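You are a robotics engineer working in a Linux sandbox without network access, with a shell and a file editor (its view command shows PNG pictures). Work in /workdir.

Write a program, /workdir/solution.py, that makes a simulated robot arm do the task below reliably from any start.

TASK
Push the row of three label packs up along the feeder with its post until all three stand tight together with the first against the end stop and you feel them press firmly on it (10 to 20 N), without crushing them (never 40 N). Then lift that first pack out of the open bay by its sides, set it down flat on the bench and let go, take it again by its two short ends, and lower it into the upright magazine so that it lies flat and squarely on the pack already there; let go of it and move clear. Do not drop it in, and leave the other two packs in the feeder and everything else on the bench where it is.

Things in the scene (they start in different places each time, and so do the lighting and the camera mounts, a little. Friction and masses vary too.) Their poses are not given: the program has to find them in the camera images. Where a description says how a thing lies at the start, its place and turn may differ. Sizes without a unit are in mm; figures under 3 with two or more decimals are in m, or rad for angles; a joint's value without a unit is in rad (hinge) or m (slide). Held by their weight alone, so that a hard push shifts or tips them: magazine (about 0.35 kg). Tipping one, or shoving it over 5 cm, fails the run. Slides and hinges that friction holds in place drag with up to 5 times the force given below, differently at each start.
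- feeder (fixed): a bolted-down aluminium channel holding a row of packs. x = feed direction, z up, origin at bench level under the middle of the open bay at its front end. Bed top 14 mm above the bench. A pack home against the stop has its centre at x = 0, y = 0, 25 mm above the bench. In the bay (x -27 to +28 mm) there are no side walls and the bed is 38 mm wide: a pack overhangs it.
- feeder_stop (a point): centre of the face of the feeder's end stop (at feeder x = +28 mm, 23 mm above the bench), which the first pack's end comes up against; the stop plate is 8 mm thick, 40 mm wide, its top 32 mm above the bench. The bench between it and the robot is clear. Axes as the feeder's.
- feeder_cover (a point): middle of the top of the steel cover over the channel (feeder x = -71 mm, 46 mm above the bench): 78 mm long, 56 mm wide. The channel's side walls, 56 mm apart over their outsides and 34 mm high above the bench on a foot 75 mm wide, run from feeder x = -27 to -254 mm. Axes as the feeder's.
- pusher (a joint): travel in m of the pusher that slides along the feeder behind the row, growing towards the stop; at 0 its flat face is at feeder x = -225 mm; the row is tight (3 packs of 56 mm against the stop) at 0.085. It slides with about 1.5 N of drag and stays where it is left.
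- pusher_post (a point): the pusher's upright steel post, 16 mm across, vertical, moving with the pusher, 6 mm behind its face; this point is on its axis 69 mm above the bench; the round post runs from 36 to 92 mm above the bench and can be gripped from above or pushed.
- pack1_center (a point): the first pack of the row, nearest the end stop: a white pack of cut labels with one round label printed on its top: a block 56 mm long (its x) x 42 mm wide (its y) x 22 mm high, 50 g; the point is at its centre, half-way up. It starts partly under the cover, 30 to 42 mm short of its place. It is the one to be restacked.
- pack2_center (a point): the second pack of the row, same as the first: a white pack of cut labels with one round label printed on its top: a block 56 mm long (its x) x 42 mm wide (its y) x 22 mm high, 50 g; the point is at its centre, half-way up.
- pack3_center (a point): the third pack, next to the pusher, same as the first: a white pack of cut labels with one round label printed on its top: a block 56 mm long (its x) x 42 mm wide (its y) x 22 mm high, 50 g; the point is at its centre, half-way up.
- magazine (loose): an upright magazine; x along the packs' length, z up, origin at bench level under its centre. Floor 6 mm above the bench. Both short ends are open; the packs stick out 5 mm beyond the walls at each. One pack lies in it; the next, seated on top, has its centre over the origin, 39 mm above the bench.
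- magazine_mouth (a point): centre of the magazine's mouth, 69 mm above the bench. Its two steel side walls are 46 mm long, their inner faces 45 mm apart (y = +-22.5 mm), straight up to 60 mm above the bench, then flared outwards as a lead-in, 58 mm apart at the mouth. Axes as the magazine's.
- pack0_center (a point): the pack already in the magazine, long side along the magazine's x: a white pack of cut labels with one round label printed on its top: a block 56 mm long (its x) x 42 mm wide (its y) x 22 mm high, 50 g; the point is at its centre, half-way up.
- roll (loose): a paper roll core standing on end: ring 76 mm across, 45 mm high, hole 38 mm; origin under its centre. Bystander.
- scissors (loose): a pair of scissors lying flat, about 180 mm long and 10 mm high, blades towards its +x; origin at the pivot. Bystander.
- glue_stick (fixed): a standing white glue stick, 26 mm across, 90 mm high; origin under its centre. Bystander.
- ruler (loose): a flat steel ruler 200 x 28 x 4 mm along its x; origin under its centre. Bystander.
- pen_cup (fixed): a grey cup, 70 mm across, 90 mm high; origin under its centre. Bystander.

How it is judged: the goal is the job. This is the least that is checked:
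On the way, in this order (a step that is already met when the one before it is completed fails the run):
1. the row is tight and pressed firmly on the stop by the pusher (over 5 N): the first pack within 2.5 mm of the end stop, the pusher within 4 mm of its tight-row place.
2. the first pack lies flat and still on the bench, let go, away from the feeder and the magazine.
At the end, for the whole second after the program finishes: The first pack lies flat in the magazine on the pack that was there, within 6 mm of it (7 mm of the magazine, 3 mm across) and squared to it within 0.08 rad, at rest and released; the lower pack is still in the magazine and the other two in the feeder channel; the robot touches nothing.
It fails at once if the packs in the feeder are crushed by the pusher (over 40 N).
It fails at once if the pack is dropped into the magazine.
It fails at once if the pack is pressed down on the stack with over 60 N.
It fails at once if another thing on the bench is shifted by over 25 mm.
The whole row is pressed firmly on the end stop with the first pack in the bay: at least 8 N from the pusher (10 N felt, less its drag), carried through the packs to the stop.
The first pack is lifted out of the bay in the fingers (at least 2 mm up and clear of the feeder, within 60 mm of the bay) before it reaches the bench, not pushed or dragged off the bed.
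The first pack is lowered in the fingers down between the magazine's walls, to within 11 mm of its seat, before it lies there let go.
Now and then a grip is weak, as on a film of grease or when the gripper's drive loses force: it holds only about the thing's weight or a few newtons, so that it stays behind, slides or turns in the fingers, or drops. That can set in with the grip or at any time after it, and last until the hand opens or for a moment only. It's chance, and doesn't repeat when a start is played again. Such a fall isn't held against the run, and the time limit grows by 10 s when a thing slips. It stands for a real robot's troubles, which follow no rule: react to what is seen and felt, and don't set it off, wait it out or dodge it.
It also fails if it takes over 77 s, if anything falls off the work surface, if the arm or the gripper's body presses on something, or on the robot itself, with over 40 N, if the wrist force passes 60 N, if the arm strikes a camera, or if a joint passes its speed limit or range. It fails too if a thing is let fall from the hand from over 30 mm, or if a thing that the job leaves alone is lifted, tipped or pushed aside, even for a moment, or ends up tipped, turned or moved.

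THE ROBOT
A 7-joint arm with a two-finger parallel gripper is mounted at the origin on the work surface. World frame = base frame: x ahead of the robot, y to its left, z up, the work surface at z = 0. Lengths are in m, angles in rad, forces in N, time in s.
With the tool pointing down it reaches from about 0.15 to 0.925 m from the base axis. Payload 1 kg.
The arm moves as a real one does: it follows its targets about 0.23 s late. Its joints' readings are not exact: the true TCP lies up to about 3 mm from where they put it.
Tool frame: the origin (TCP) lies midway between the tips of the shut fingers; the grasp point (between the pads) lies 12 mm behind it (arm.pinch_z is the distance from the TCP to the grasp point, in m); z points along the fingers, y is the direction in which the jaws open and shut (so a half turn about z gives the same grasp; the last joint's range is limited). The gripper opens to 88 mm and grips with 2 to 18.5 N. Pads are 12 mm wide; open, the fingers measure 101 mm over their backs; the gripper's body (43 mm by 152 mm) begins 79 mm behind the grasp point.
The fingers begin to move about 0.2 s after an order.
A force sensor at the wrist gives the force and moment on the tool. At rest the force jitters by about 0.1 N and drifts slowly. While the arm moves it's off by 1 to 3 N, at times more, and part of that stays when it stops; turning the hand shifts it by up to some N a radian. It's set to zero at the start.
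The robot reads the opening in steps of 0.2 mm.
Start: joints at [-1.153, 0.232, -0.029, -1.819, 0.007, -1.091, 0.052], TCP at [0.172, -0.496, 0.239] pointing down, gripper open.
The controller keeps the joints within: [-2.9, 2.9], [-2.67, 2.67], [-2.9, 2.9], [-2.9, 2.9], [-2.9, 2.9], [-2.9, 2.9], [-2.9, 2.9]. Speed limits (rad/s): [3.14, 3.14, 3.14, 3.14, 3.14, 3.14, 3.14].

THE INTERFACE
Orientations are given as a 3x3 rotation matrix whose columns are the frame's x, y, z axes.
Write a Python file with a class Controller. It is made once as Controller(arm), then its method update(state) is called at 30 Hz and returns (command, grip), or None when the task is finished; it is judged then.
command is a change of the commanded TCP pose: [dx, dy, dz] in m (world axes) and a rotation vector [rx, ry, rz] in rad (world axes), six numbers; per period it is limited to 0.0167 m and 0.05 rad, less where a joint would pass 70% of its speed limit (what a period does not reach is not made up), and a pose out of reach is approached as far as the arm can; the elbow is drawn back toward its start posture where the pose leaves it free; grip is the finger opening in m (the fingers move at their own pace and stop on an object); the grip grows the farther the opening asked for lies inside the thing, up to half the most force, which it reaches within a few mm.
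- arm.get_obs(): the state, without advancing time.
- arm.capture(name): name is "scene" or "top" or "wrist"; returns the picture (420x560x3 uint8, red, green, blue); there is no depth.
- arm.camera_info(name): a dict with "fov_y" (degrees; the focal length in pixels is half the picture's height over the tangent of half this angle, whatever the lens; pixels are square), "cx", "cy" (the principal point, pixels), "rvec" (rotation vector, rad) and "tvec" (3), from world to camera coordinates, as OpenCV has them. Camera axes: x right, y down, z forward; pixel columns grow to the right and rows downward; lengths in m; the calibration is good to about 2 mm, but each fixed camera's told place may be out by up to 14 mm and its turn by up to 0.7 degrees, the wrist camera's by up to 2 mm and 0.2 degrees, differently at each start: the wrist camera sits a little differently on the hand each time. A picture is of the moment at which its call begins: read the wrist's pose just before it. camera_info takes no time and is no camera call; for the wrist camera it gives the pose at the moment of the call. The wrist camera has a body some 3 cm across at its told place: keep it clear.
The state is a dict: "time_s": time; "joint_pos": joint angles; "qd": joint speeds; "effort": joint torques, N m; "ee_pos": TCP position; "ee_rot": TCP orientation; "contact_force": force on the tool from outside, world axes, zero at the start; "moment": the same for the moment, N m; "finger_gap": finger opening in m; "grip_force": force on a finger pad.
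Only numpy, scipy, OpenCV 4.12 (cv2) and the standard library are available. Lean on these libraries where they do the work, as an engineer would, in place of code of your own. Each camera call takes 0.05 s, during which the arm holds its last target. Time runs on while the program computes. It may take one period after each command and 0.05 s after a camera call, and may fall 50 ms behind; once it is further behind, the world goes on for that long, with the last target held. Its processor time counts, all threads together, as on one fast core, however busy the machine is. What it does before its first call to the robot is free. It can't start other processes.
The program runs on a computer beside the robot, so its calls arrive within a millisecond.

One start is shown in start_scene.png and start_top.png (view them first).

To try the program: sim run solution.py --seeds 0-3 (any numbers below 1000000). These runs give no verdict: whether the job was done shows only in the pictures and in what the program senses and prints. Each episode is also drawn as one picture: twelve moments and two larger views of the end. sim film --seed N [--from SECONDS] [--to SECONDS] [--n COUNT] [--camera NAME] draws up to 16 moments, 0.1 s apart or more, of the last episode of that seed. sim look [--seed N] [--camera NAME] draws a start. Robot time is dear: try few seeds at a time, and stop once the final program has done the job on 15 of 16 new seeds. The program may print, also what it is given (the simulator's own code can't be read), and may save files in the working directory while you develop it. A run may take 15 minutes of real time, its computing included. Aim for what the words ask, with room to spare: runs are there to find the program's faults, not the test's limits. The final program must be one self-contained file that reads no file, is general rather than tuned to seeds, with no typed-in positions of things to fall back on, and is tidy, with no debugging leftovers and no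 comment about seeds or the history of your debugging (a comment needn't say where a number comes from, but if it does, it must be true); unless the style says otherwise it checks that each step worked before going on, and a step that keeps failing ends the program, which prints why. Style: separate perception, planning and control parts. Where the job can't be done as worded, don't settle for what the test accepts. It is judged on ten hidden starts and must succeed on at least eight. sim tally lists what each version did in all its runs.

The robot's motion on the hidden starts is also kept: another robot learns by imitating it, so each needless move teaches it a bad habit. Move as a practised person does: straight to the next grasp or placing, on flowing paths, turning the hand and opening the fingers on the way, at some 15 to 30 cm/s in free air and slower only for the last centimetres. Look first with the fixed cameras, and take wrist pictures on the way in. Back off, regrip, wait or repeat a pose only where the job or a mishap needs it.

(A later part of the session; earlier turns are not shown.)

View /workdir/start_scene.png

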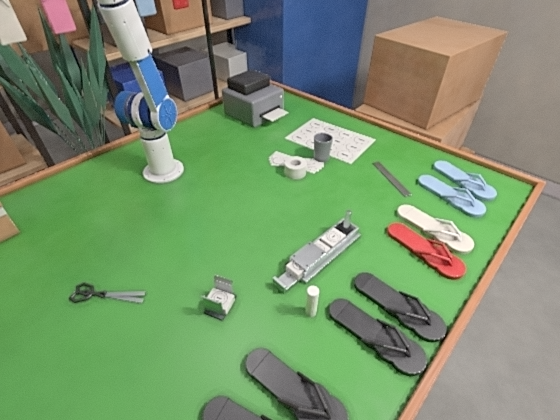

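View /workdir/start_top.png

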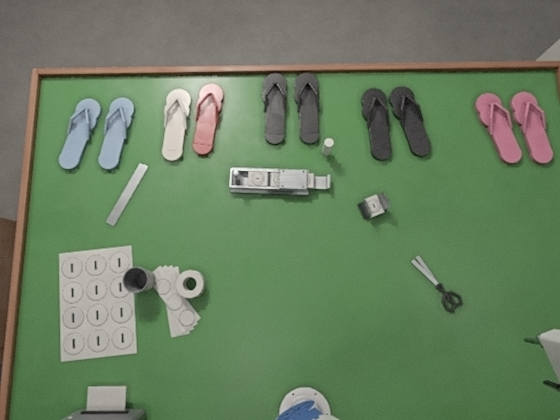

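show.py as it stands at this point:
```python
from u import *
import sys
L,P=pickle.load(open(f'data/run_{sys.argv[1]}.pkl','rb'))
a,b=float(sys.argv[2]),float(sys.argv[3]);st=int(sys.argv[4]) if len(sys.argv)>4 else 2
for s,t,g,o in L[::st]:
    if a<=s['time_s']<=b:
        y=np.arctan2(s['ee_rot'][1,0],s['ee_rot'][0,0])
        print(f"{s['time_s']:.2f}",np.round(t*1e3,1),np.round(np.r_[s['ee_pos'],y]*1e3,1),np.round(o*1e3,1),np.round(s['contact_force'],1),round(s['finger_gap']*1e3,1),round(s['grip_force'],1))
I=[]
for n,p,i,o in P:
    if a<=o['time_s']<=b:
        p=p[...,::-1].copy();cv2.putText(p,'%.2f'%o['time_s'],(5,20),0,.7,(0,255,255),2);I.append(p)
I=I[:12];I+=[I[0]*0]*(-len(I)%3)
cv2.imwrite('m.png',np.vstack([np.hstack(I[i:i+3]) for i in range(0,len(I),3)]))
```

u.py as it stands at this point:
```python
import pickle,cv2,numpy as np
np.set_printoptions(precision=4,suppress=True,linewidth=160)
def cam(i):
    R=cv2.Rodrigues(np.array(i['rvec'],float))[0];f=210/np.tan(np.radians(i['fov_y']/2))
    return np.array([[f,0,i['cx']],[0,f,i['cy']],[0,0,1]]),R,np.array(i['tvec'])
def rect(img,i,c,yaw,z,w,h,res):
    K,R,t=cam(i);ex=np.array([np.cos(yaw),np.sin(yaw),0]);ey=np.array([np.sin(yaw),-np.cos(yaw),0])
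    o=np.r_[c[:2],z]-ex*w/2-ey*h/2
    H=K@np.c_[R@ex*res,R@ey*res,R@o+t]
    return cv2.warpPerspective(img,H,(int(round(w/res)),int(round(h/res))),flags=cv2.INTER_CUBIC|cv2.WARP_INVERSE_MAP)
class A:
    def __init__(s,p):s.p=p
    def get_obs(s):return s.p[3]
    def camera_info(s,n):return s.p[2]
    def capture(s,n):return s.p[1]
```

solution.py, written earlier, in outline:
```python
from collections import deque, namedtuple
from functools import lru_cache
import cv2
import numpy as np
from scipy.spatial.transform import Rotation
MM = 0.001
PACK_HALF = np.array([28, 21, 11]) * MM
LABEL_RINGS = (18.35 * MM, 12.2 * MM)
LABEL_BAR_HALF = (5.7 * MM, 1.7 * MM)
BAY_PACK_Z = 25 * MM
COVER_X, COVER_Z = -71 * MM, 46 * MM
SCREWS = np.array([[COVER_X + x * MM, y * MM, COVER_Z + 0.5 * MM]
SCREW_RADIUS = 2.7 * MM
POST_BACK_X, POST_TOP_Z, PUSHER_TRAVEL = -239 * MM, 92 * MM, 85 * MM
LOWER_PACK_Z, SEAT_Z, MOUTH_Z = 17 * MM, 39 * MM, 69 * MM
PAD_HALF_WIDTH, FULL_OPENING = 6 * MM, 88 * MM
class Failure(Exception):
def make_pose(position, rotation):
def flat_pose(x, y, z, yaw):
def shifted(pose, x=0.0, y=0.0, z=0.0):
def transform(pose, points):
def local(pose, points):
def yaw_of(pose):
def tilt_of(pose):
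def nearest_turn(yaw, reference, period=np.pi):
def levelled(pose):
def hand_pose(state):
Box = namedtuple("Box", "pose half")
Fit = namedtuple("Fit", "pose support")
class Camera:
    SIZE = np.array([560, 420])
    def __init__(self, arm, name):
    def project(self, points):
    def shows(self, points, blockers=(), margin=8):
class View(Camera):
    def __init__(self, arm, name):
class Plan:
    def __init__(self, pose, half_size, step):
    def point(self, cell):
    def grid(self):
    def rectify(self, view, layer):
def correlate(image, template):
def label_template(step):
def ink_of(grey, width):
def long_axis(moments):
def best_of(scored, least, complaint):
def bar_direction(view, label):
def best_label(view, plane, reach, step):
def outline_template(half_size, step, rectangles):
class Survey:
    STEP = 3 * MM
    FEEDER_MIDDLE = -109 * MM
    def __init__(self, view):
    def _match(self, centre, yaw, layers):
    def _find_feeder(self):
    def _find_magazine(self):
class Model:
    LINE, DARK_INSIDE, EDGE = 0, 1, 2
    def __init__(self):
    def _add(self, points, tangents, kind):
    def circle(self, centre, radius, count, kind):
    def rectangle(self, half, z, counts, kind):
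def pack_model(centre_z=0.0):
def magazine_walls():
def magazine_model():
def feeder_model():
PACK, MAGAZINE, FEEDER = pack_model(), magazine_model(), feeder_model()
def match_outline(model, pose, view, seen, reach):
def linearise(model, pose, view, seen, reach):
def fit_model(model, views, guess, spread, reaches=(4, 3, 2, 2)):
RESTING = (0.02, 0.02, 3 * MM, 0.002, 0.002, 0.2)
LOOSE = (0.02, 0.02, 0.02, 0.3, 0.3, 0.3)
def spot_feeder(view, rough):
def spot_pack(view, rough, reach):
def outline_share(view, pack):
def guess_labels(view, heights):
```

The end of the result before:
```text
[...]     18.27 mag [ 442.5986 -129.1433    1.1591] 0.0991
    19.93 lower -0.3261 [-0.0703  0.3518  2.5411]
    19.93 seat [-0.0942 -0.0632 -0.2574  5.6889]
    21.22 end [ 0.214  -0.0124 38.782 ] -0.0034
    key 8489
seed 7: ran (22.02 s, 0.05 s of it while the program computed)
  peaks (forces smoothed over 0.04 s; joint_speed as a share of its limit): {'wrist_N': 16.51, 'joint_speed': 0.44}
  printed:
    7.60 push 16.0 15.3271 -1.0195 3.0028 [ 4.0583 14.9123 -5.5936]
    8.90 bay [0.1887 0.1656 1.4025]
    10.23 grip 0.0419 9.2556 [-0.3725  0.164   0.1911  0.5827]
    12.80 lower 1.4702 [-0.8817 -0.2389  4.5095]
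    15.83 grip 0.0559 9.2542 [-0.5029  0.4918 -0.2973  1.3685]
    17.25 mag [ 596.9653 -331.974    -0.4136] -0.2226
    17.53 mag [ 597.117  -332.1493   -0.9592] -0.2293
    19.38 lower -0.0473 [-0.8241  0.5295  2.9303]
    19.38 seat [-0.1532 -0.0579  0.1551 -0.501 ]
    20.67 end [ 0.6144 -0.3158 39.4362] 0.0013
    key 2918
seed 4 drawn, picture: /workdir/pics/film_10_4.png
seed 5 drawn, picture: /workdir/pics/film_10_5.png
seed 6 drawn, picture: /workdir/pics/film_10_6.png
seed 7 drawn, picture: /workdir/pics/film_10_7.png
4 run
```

```bash
cd /workdir; python3 show.py 8190 10.3 11.3 1; echo; python3 show.py 8190 12.5 13.3 2; echo; python3 show.py 8489 9.1 10 2; echo;python3 show.py 7105 9.4 10.2 2; echo;python3 show.py 0003 9.6 10.4 2; echo; python3 show.py 8190 6 8.6 3
cat > t6.py <<'E'
from u import *
from solution import *
import sys
I=[]
for key in sys.argv[1:]:
    L,P=pickle.load(open(f'data/run_{key}.pkl','rb'))
    S=Survey(View(A(P[0]),'top'));M=Landmark(MAGAZINE,S.magazine,spot_magazine);U=[]
    for p in P[1:]:
        v=View(A(p),'wrist')
        if p[3]['finger_gap']>.05 and p[3]['grip_force']>1 and M.update(v):U.append((p,v))
    for p,v in U[-3:][-3:]+[U[-1]]*(3-len(U)):
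        c=v.project(transform(M.pose,[0,0,.04]));k=4;o=np.round(c-(65,55))
        im=cv2.warpAffine(p[1][...,::-1],np.array([[k,0,-o[0]*k],[0,k,-o[1]*k]]),(520,440),flags=cv2.INTER_CUBIC)
        for sy in(-1,1):
            for y,z,col in((22.5,60,(0,0,255)),(29,69,(255,0,0)),(22.5,28,(0,255,255))):
                q=(v.project(transform(M.pose,np.array([[x,sy*y,z] for x in (-23,-12,0,12,23)])*MM))-o)*k
                for a in q:cv2.circle(im,tuple(np.round(a).astype(int)),2,col,-1)
        I.append(im)
cv2.imwrite('m.png',np.vstack([np.hstack(I[i:i+3]) for i in range(0,len(I),3)]))
E
python3 t6.py 0003 8190 7105 8489
```

View /workdir/m.png

```text
10.32 [  567.6    76.5    17.5 -1780.9] [  567.8    76.1    18.2 -1781.7] [ 0.1 -0.7  0.5 -0.6] [-0.3  0.9 -0.1] 55.7 0.0
10.35 [  567.6    76.5    17.5 -1780.9] [  567.8    76.     18.1 -1781.8] [ 0.1 -0.7  0.5 -0.6] [-0.2  0.9 -0.1] 50.5 0.0
10.38 [  567.6    76.5    17.5 -1780.9] [  567.8    76.     18.  -1781.8] [ 0.1 -0.7  0.5 -0.6] [-0.3  0.9  0.1] 44.7 0.0
10.42 [  567.6    76.5    17.7 -1780.9] [  567.4    76.1    17.9 -1781.7] [ 0.1 -0.7  0.5 -0.6] [-2.1  0.8  3.8] 41.9 9.3
10.50 [  567.6    76.5    18.2 -1780.9] [  567.4    76.1    18.  -1781.4] [ 0.1 -0.7  0.5 -0.6] [-1.7  0.5  3. ] 41.9 9.3
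10.53 [  567.6    76.5    19.3 -1780.9] [  567.4    76.1    17.9 -1781.3] [ 0.1 -0.7  0.5 -0.6] [-1.7  0.5  2.9] 41.9 9.3
10.57 [  567.6    76.5    21.2 -1780.9] [  567.4    76.1    17.9 -1781.3] [ 0.1 -0.7  0.5 -0.6] [-1.5  0.5  2.7] 41.9 9.3
10.60 [  567.6    76.5    23.8 -1780.9] [  567.4    76.2    17.9 -1781.2] [ 0.1 -0.7  0.5 -0.6] [-1.2  0.5  0.4] 41.9 5.2
10.63 [  567.6    76.5    27.1 -1780.9] [  567.4    76.3    17.8 -1781. ] [ 0.1 -0.7  0.5 -0.6] [-0.8  0.6  0.1] 42.0 2.1
10.67 [  567.6    76.5    31.1 -1780.9] [  567.4    76.4    17.8 -1780.7] [ 0.1 -0.7  0.5 -0.6] [-0.3  0.6  0.3] 42.0 1.7
10.70 [  567.6    76.5    42.2 -1780.9] [  567.4    76.5    17.8 -1780.5] [ 0.1 -0.7  0.5 -0.6] [ 0.8  0.6 -0.2] 42.0 1.6
10.78 [  567.6    76.5    46.4 -1780.9] [  566.     76.4    19.9 -1780.5] [ 0.1 -0.7  0.5 -0.6] [-0.4  0.4 -0.9] 42.0 1.6
10.82 [  567.6    76.5    50.2 -1780.9] [  565.9    76.4    21.7 -1780.4] [ 0.1 -0.7  0.5 -0.6] [-0.1  0.7 -0.9] 42.0 1.6
10.85 [  567.6    76.5    53.3 -1780.9] [  565.9    76.5    24.  -1780.3] [ 0.1 -0.7  0.5 -0.6] [-0.1  1.1 -0.8] 42.0 1.6
10.88 [  567.6    76.5    55.6 -1780.8] [  565.9    76.5    27.1 -1780.2] [ 0.1 -0.7  0.5 -0.6] [-1.   0.8 -0.4] 41.9 1.6
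10.92 [  567.5    76.4    57.2 -1779.8] [  566.     76.5    30.8 -1780.2] [ 0.1 -0.7  0.5 -0.6] [-0.6  0.9 -1. ] 41.9 1.5
10.95 [  567.4    76.2    58.1 -1777.1] [  566.4    76.6    34.9 -1780.2] [ 0.1 -0.7  0.5 -0.6] [0.6 0.9 0.2] 38.0 0.0
10.98 [  567.3    75.8    39.  -1771.9] [  566.9    76.7    39.  -1780.1] [ 0.1 -0.7  0.5 -0.6] [0.5 1.7 0. ] 32.8 0.0
11.02 [  567.3    75.8    39.  -1771.9] [  567.4    76.7    43.  -1780. ] [ 0.1 -0.7  0.5 -0.6] [-0.   1.4  0.9] 30.5 0.0
11.05 [  567.3    75.8    39.  -1771.9] [  567.8    76.8    46.5 -1779.5] [ 0.1 -0.7  0.5 -0.6] [-0.7  2.   0.9] 29.2 0.0
11.08 [  567.3    75.8    39.  -1771.9] [  568.5    76.8    48.8 -1778.6] [ 0.1 -0.7  0.5 -0.6] [-0.2  1.2  1.4] 28.6 0.0
11.12 [  567.3    75.8    39.  -1771.9] [  568.9    76.9    49.3 -1777.3] [ 0.2 -0.7  0.4 -0.6] [-0.2  0.9  0.8] 28.2 0.0
11.15 [  567.3    75.8    39.  -1771.9] [  568.9    76.9    48.7 -1776.2] [ 0.2 -0.7  0.4 -0.6] [-0.3  0.7  0.6] 28.2 0.0
11.18 [  567.3    75.8    39.  -1771.9] [  569.2    77.     47.6 -1775. ] [ 0.2 -0.7  0.4 -0.6] [-0.3  0.3 -0.1] 28.0 0.0
11.22 [  567.3    75.8    39.  -1771.9] [  569.2    77.     46.2 -1774.1] [ 0.2 -0.7  0.4 -0.6] [-0.4  1.   0.2] 30.1 0.0
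11.25 [  567.3    75.8    39.  -1771.9] [  568.8    77.     44.7 -1773.3] [ 0.2 -0.7  0.4 -0.6] [-0.4  0.9 -0.2] 34.4 0.0
11.28 [  567.3    75.8    39.  -1771.9] [  568.4    76.9    43.4 -1772.6] [ 0.2 -0.7  0.5 -0.6] [-0.4  0.7  0. ] 39.6 0.0

12.52 [  566.7    76.7    17.4 -1780.2] [  566.4    76.7    17.9 -1780. ] [ 0.3 -0.5  0.7  0.1] [-0.2  0.8  0. ] 55.7 0.0
12.58 [  566.7    76.7    17.4 -1780.2] [  566.5    76.7    17.6 -1780.2] [ 0.3 -0.5  0.7  0.1] [-0.1  0.9 -0. ] 44.7 0.0
12.70 [  566.7    76.7    18.1 -1780.2] [  566.5    76.7    17.6 -1780.4] [ 0.3 -0.5  0.7  0.1] [-0.9  0.9  1.4] 41.9 9.3
12.77 [  566.7    76.7    21.1 -1780.2] [  566.5    76.7    17.6 -1780.6] [ 0.3 -0.5  0.7  0.1] [-0.8  0.9  1.2] 41.9 9.3
12.83 [  566.7    76.7    27.  -1780.2] [  566.5    76.7    17.6 -1780.7] [ 0.3 -0.5  0.7  0.1] [-0.5  0.8  0.8] 41.9 9.3
12.90 [  566.7    76.7    42.  -1780.2] [  566.4    76.7    17.6 -1780.7] [ 0.3 -0.5  0.7  0.1] [ 0.2  1.1 -0.2] 41.9 9.2
13.02 [  566.7    76.7    50.  -1780.2] [  565.7    76.9    21.6 -1780.4] [ 0.3 -0.5  0.7  0.1] [ 1.7  1.7 -1. ] 41.9 9.3
13.08 [  566.7    76.7    55.4 -1780. ] [  565.6    76.9    27.  -1780.3] [ 0.3 -0.5  0.7  0.1] [ 1.4  1.8 -1.3] 41.9 9.3
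13.15 [  566.6    76.4    57.8 -1776.3] [  565.6    76.9    34.6 -1780.2] [ 0.3 -0.5  0.7  0.1] [ 0.5  0.9 -1.5] 41.9 9.2
13.27 [  565.7    74.     58.2 -1743.6] [  565.9    76.3    47.3 -1779.7] [ 0.3 -0.5  0.7  0.1] [-0.4  1.5  0.3] 41.9 9.2

9.15 [  559.8  -108.9    20.8 -1633.6] [  560.2  -108.4    21.4 -1632.1] [-0.1 -1.3  0.5 -1.4] [ 0.5 -0.2  0.2] 50.5 0.0
9.22 [  559.8  -108.9    20.9 -1633.6] [  560.   -108.5    21.2 -1632.5] [-0.1 -1.3  0.5 -1.4] [-0.2 -0.   1.5] 41.9 9.3
9.33 [  559.8  -108.9    22.6 -1633.6] [  560.   -108.5    21.2 -1632.8] [-0.1 -1.3  0.5 -1.4] [-0.   0.4  2.1] 41.9 9.2
9.40 [  559.8  -108.9    27.  -1633.6] [  560.   -108.6    21.1 -1633. ] [-0.1 -1.3  0.5 -1.4] [ 0.4 -0.2  0.2] 41.9 5.2
9.47 [  559.8  -108.9    34.1 -1633.6] [  560.   -108.8    21.1 -1633.5] [-0.1 -1.3  0.5 -1.4] [ 0.6 -0.5  0.1] 42.0 0.9
9.58 [  559.8  -108.9    48.5 -1633.6] [  559.2  -108.5    23.4 -1633. ] [-0.1 -1.3  0.5 -1.4] [ 2.  -0.3 -0.5] 43.4 0.7
9.65 [  559.8  -108.9    54.5 -1633.6] [  559.2  -108.3    27.5 -1632.8] [-0.1 -1.3  0.5 -1.4] [ 2.4 -0.2 -0.7] 43.2 0.7
9.72 [  559.7  -108.8    57.7 -1632.4] [  559.2  -108.2    34.  -1632.5] [-0.1 -1.3  0.5 -1.4] [ 0.7 -0.6 -0.7] 40.7 0.0
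9.78 [  559.6  -108.6    37.6 -1629.7] [  558.8  -108.2    41.2 -1632.7] [-0.1 -1.3  0.5 -1.4] [ 0.6 -0.1  0.6] 31.1 0.0
9.85 [  559.6  -108.6    37.6 -1629.7] [  559.8  -108.4    47.1 -1632.2] [-0.1 -1.3  0.5 -1.4] [ 0.1 -0.2  0.6] 28.8 0.0
9.92 [  559.6  -108.6    37.6 -1629.7] [  560.5  -108.4    47.3 -1631.2] [-0.1 -1.3  0.4 -1.3] [0.1 0.1 0.4] 28.2 0.0
9.98 [  559.6  -108.6    37.6 -1629.7] [  561.3  -108.4    44.9 -1630.2] [-0.1 -1.3  0.4 -1.3] [ 0.4 -0.2 -0.4] 30.1 0.0

9.45 [  471.9   139.4    18.6 -1677.4] [  472.    139.7    19.  -1677.5] [ 0.3 -1.   0.5 -1. ] [ 0.5 -0.   0.1] 44.7 0.0
9.57 [  471.9   139.4    19.3 -1677.4] [  471.9   139.7    19.  -1677.1] [ 0.3 -1.   0.5 -1. ] [ 0.7 -0.1  2.3] 41.9 9.3
9.63 [  471.9   139.4    22.2 -1677.4] [  471.9   139.7    18.9 -1677. ] [ 0.3 -1.   0.5 -1. ] [ 0.9 -0.3  2.9] 41.9 9.3
9.70 [  471.9   139.4    28.1 -1677.4] [  471.9   139.7    19.  -1676.9] [ 0.3 -1.   0.5 -1. ] [ 1.1 -0.3  2.3] 41.9 9.3
9.77 [  471.9   139.4    42.9 -1677.4] [  471.7   139.7    19.  -1676.9] [ 0.3 -1.   0.5 -1. ] [ 2.7 -0.1 -1. ] 41.9 9.3
9.88 [  471.9   139.4    50.6 -1677.4] [  470.6   139.8    23.  -1676.5] [ 0.3 -1.   0.5 -1. ] [ 1.9  0.8 -2.6] 41.9 9.3
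9.95 [  471.9   139.4    55.8 -1677.3] [  470.6   139.8    28.3 -1676.2] [ 0.3 -1.   0.5 -1. ] [ 1.1  1.  -1.9] 41.9 9.3
10.02 [  471.9   139.1    58.  -1673.6] [  470.7   139.8    35.9 -1675.7] [ 0.3 -1.   0.5 -1. ] [0.7 0.3 0.1] 41.9 9.2
10.13 [  471.9   136.2    58.3 -1640.9] [  471.4   139.6    48.2 -1675.4] [ 0.3 -1.   0.5 -1. ] [1.  0.5 0.2] 41.9 9.2
10.20 [  471.8   132.6    58.3 -1600.9] [  471.7   139.6    52.7 -1672.3] [ 0.3 -1.   0.5 -1. ] [ 0.8  0.2 -0.3] 41.9 9.2

9.68 [  526.5    42.8    19.1 -1780.5] [  525.8    42.5    21.5 -1781.2] [ 0.3 -0.4  2.1 -0.1] [ 0.2 -0.8 -0.3] 62.0 0.0
9.75 [  526.6    42.8    19.1 -1780. ] [  525.9    42.3    19.6 -1781.7] [ 0.3 -0.4  2.1 -0.1] [ 0.  -0.7 -0.1] 62.0 0.0
9.82 [  526.6    42.8    19.1 -1780. ] [  526.2    42.2    18.7 -1781.9] [ 0.3 -0.4  2.1 -0.1] [-0.4 -0.6 -0.4] 62.0 0.0
9.88 [  526.6    42.8    19.1 -1780. ] [  526.4    42.     18.3 -1781.9] [ 0.3 -0.4  2.1 -0.1] [-0.3 -0.3 -0.2] 59.9 0.0
9.95 [  526.6    42.8    19.1 -1780. ] [  526.5    41.9    18.  -1781.8] [ 0.3 -0.4  2.1 -0.1] [-0.4 -0.4 -0.2] 50.5 0.0
10.02 [  526.6    42.8    19.2 -1780. ] [  526.3    42.     17.9 -1781.6] [ 0.3 -0.4  2.1 -0.1] [-1.4 -0.5  2. ] 41.9 9.3
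10.13 [  526.6    42.8    20.8 -1780. ] [  526.3    41.9    17.9 -1781.2] [ 0.3 -0.4  2.1 -0.1] [-0.9 -0.8  2.5] 41.9 9.2
10.20 [  526.6    42.8    25.2 -1780. ] [  526.3    42.     17.9 -1781. ] [ 0.3 -0.4  2.1 -0.1] [-0.7 -1.   2.2] 41.9 9.2
10.27 [  526.6    42.8    32.4 -1780. ] [  526.3    42.     17.9 -1780.8] [ 0.3 -0.4  2.1 -0.1] [-0.  -1.3  1.2] 41.9 9.3
10.38 [  526.6    42.8    46.8 -1780. ] [  524.8    42.3    19.8 -1781. ] [ 0.3 -0.4  2.1 -0.1] [ 0.3 -0.7 -2.4] 41.9 9.2

6.05 [  599.7   224.7    65.5 -1779.7] [  600.1   234.1    66.1 -1774.3] [ 0.1 -0.2  0.4 -0.2] [ 1.4  7.3 -2.1] 0.6 3.2
6.15 [  599.4   223.3    65.4 -1779.7] [  600.    233.3    66.1 -1773.9] [ 0.1 -0.2  0.4 -0.2] [ 1.6  8.3 -2.5] 0.6 3.8
6.25 [  599.1   221.9    65.3 -1779.7] [  600.    233.3    66.1 -1772.6] [ 0.1 -0.2  0.4 -0.2] [ 2.1  9.2 -2.7] 0.6 4.3
6.35 [  598.9   220.5    65.2 -1779.7] [  600.    233.3    66.1 -1771.3] [ 0.1 -0.2  0.4 -0.2] [ 2.7 10.2 -3.3] 0.6 5.0
6.45 [  598.7   219.3    65.  -1779.7] [  600.    233.3    66.2 -1770.1] [ 0.1 -0.2  0.4 -0.2] [ 3.6 11.3 -3.9] 0.6 5.6
6.55 [  598.5   218.3    64.8 -1779.7] [  599.9   233.3    66.2 -1768.8] [ 0.1 -0.2  0.4 -0.2] [ 4.3 12.3 -4.2] 0.6 6.1
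6.65 [  598.4   217.4    64.6 -1779.7] [  599.9   233.3    66.2 -1767.7] [ 0.1 -0.2  0.4 -0.2] [ 4.7 13.2 -4.4] 0.6 6.6
6.75 [  598.4   216.6    64.4 -1779.7] [  600.    233.2    66.2 -1766.7] [ 0.1 -0.2  0.4 -0.2] [ 4.9 14.1 -4.5] 0.6 7.0
6.85 [  598.4   215.9    64.2 -1779.7] [  599.9   233.2    66.2 -1765.8] [ 0.1 -0.2  0.4 -0.2] [ 5.1 14.8 -4.3] 0.6 7.3
6.95 [  598.4   215.4    64.  -1779.7] [  600.    233.2    66.2 -1764.9] [ 0.1 -0.2  0.4 -0.2] [ 5.3 15.3 -3.9] 0.6 7.6
7.05 [  598.4   214.9    63.9 -1779.7] [  599.9   233.2    66.2 -1764.3] [ 0.1 -0.2  0.4 -0.2] [ 5.2 15.7 -3.8] 0.6 7.8
7.15 [  598.4   214.5    63.7 -1779.7] [  600.    233.2    66.2 -1763.7] [ 0.1 -0.2  0.4 -0.2] [ 5.3 15.9 -4. ] 0.6 8.0
7.25 [  598.4   214.1    63.5 -1779.7] [  600.    233.2    66.2 -1763.2] [ 0.1 -0.2  0.4 -0.2] [ 5.4 16.4 -4.2] 0.6 8.2
7.35 [  598.5   213.8    63.3 -1779.7] [  600.    233.2    66.2 -1762.7] [ 0.1 -0.2  0.4 -0.2] [ 5.6 16.7 -4.5] 0.6 8.3
7.45 [  598.6   213.5    63.1 -1779.7] [  600.    233.2    66.2 -1762.2] [ 0.1 -0.2  0.4 -0.2] [ 5.6 17.1 -4.8] 0.6 8.5
7.55 [  598.6   213.3    62.9 -1779.7] [  600.    233.2    66.3 -1761.8] [ 0.1 -0.2  0.4 -0.2] [ 5.9 17.4 -5.1] 0.6 8.6
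7.65 [  598.7   213.1    62.6 -1779.7] [  600.    233.2    66.3 -1761.5] [ 0.1 -0.2  0.4 -0.2] [ 6.1 17.8 -5.6] 0.6 8.8
7.75 [  598.8   213.     62.4 -1779.7] [  600.    233.2    66.2 -1761.1] [ 0.1 -0.2  0.4 -0.2] [ 6.2 17.9 -4.5] 0.6 8.9
7.85 [  599.1   217.3    63.2 -1779.7] [  600.    233.2    66.2 -1760.9] [ 0.1 -0.2  0.4 -0.2] [ 6.1 18.1 -3.8] 0.6 9.0
7.95 [  600.1   230.8    65.5 -1779.7] [  600.    233.2    66.2 -1761.1] [ 0.1 -0.2  0.4 -0.2] [ 4.9 17.1 -3.1] 0.6 8.3
8.05 [  600.4   235.2    66.2 -1779.7] [  599.9   233.3    66.2 -1764.4] [ 0.1 -0.2  0.4 -0.2] [ 5.4 11.7 -4.7] 0.6 5.9
8.15 [  600.4   235.2    66.2 -1779.7] [  600.    233.4    66.2 -1770.6] [ 0.1 -0.2  0.4 -0.2] [ 3.8  5.6 -4.5] 0.6 3.0
8.25 [  600.4   235.2    66.2 -1779.7] [  599.9   233.4    66.3 -1775.6] [ 0.1 -0.2  0.4 -0.2] [ 2.3  3.7 -2.4] 0.6 1.5
8.35 [  600.4   235.2    66.2 -1779.7] [  599.1   232.8    66.5 -1778.4] [ 0.1 -0.2  0.4 -0.2] [-0.3  1.4  0. ] 12.1 0.0
8.45 [  600.2   234.3    66.2 -1779.7] [  600.4   231.5    66.8 -1781.7] [ 0.1 -0.2  0.4 -0.2] [-0.4  1.   0. ] 30.0 0.0
8.55 [  599.    228.5    66.2 -1779.7] [  600.6   232.3    66.6 -1782. ] [ 0.1 -0.6  0.4 -0.5] [-0.4  1.  -0.3] 48.4 0.0
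Traceback (most recent call last):
  File "/workdir/show.py", line 13, in <module>
    I=I[:12];I+=[I[0]*0]*(-len(I)%3)
                 ~^^^
IndexError: list index out of range
```

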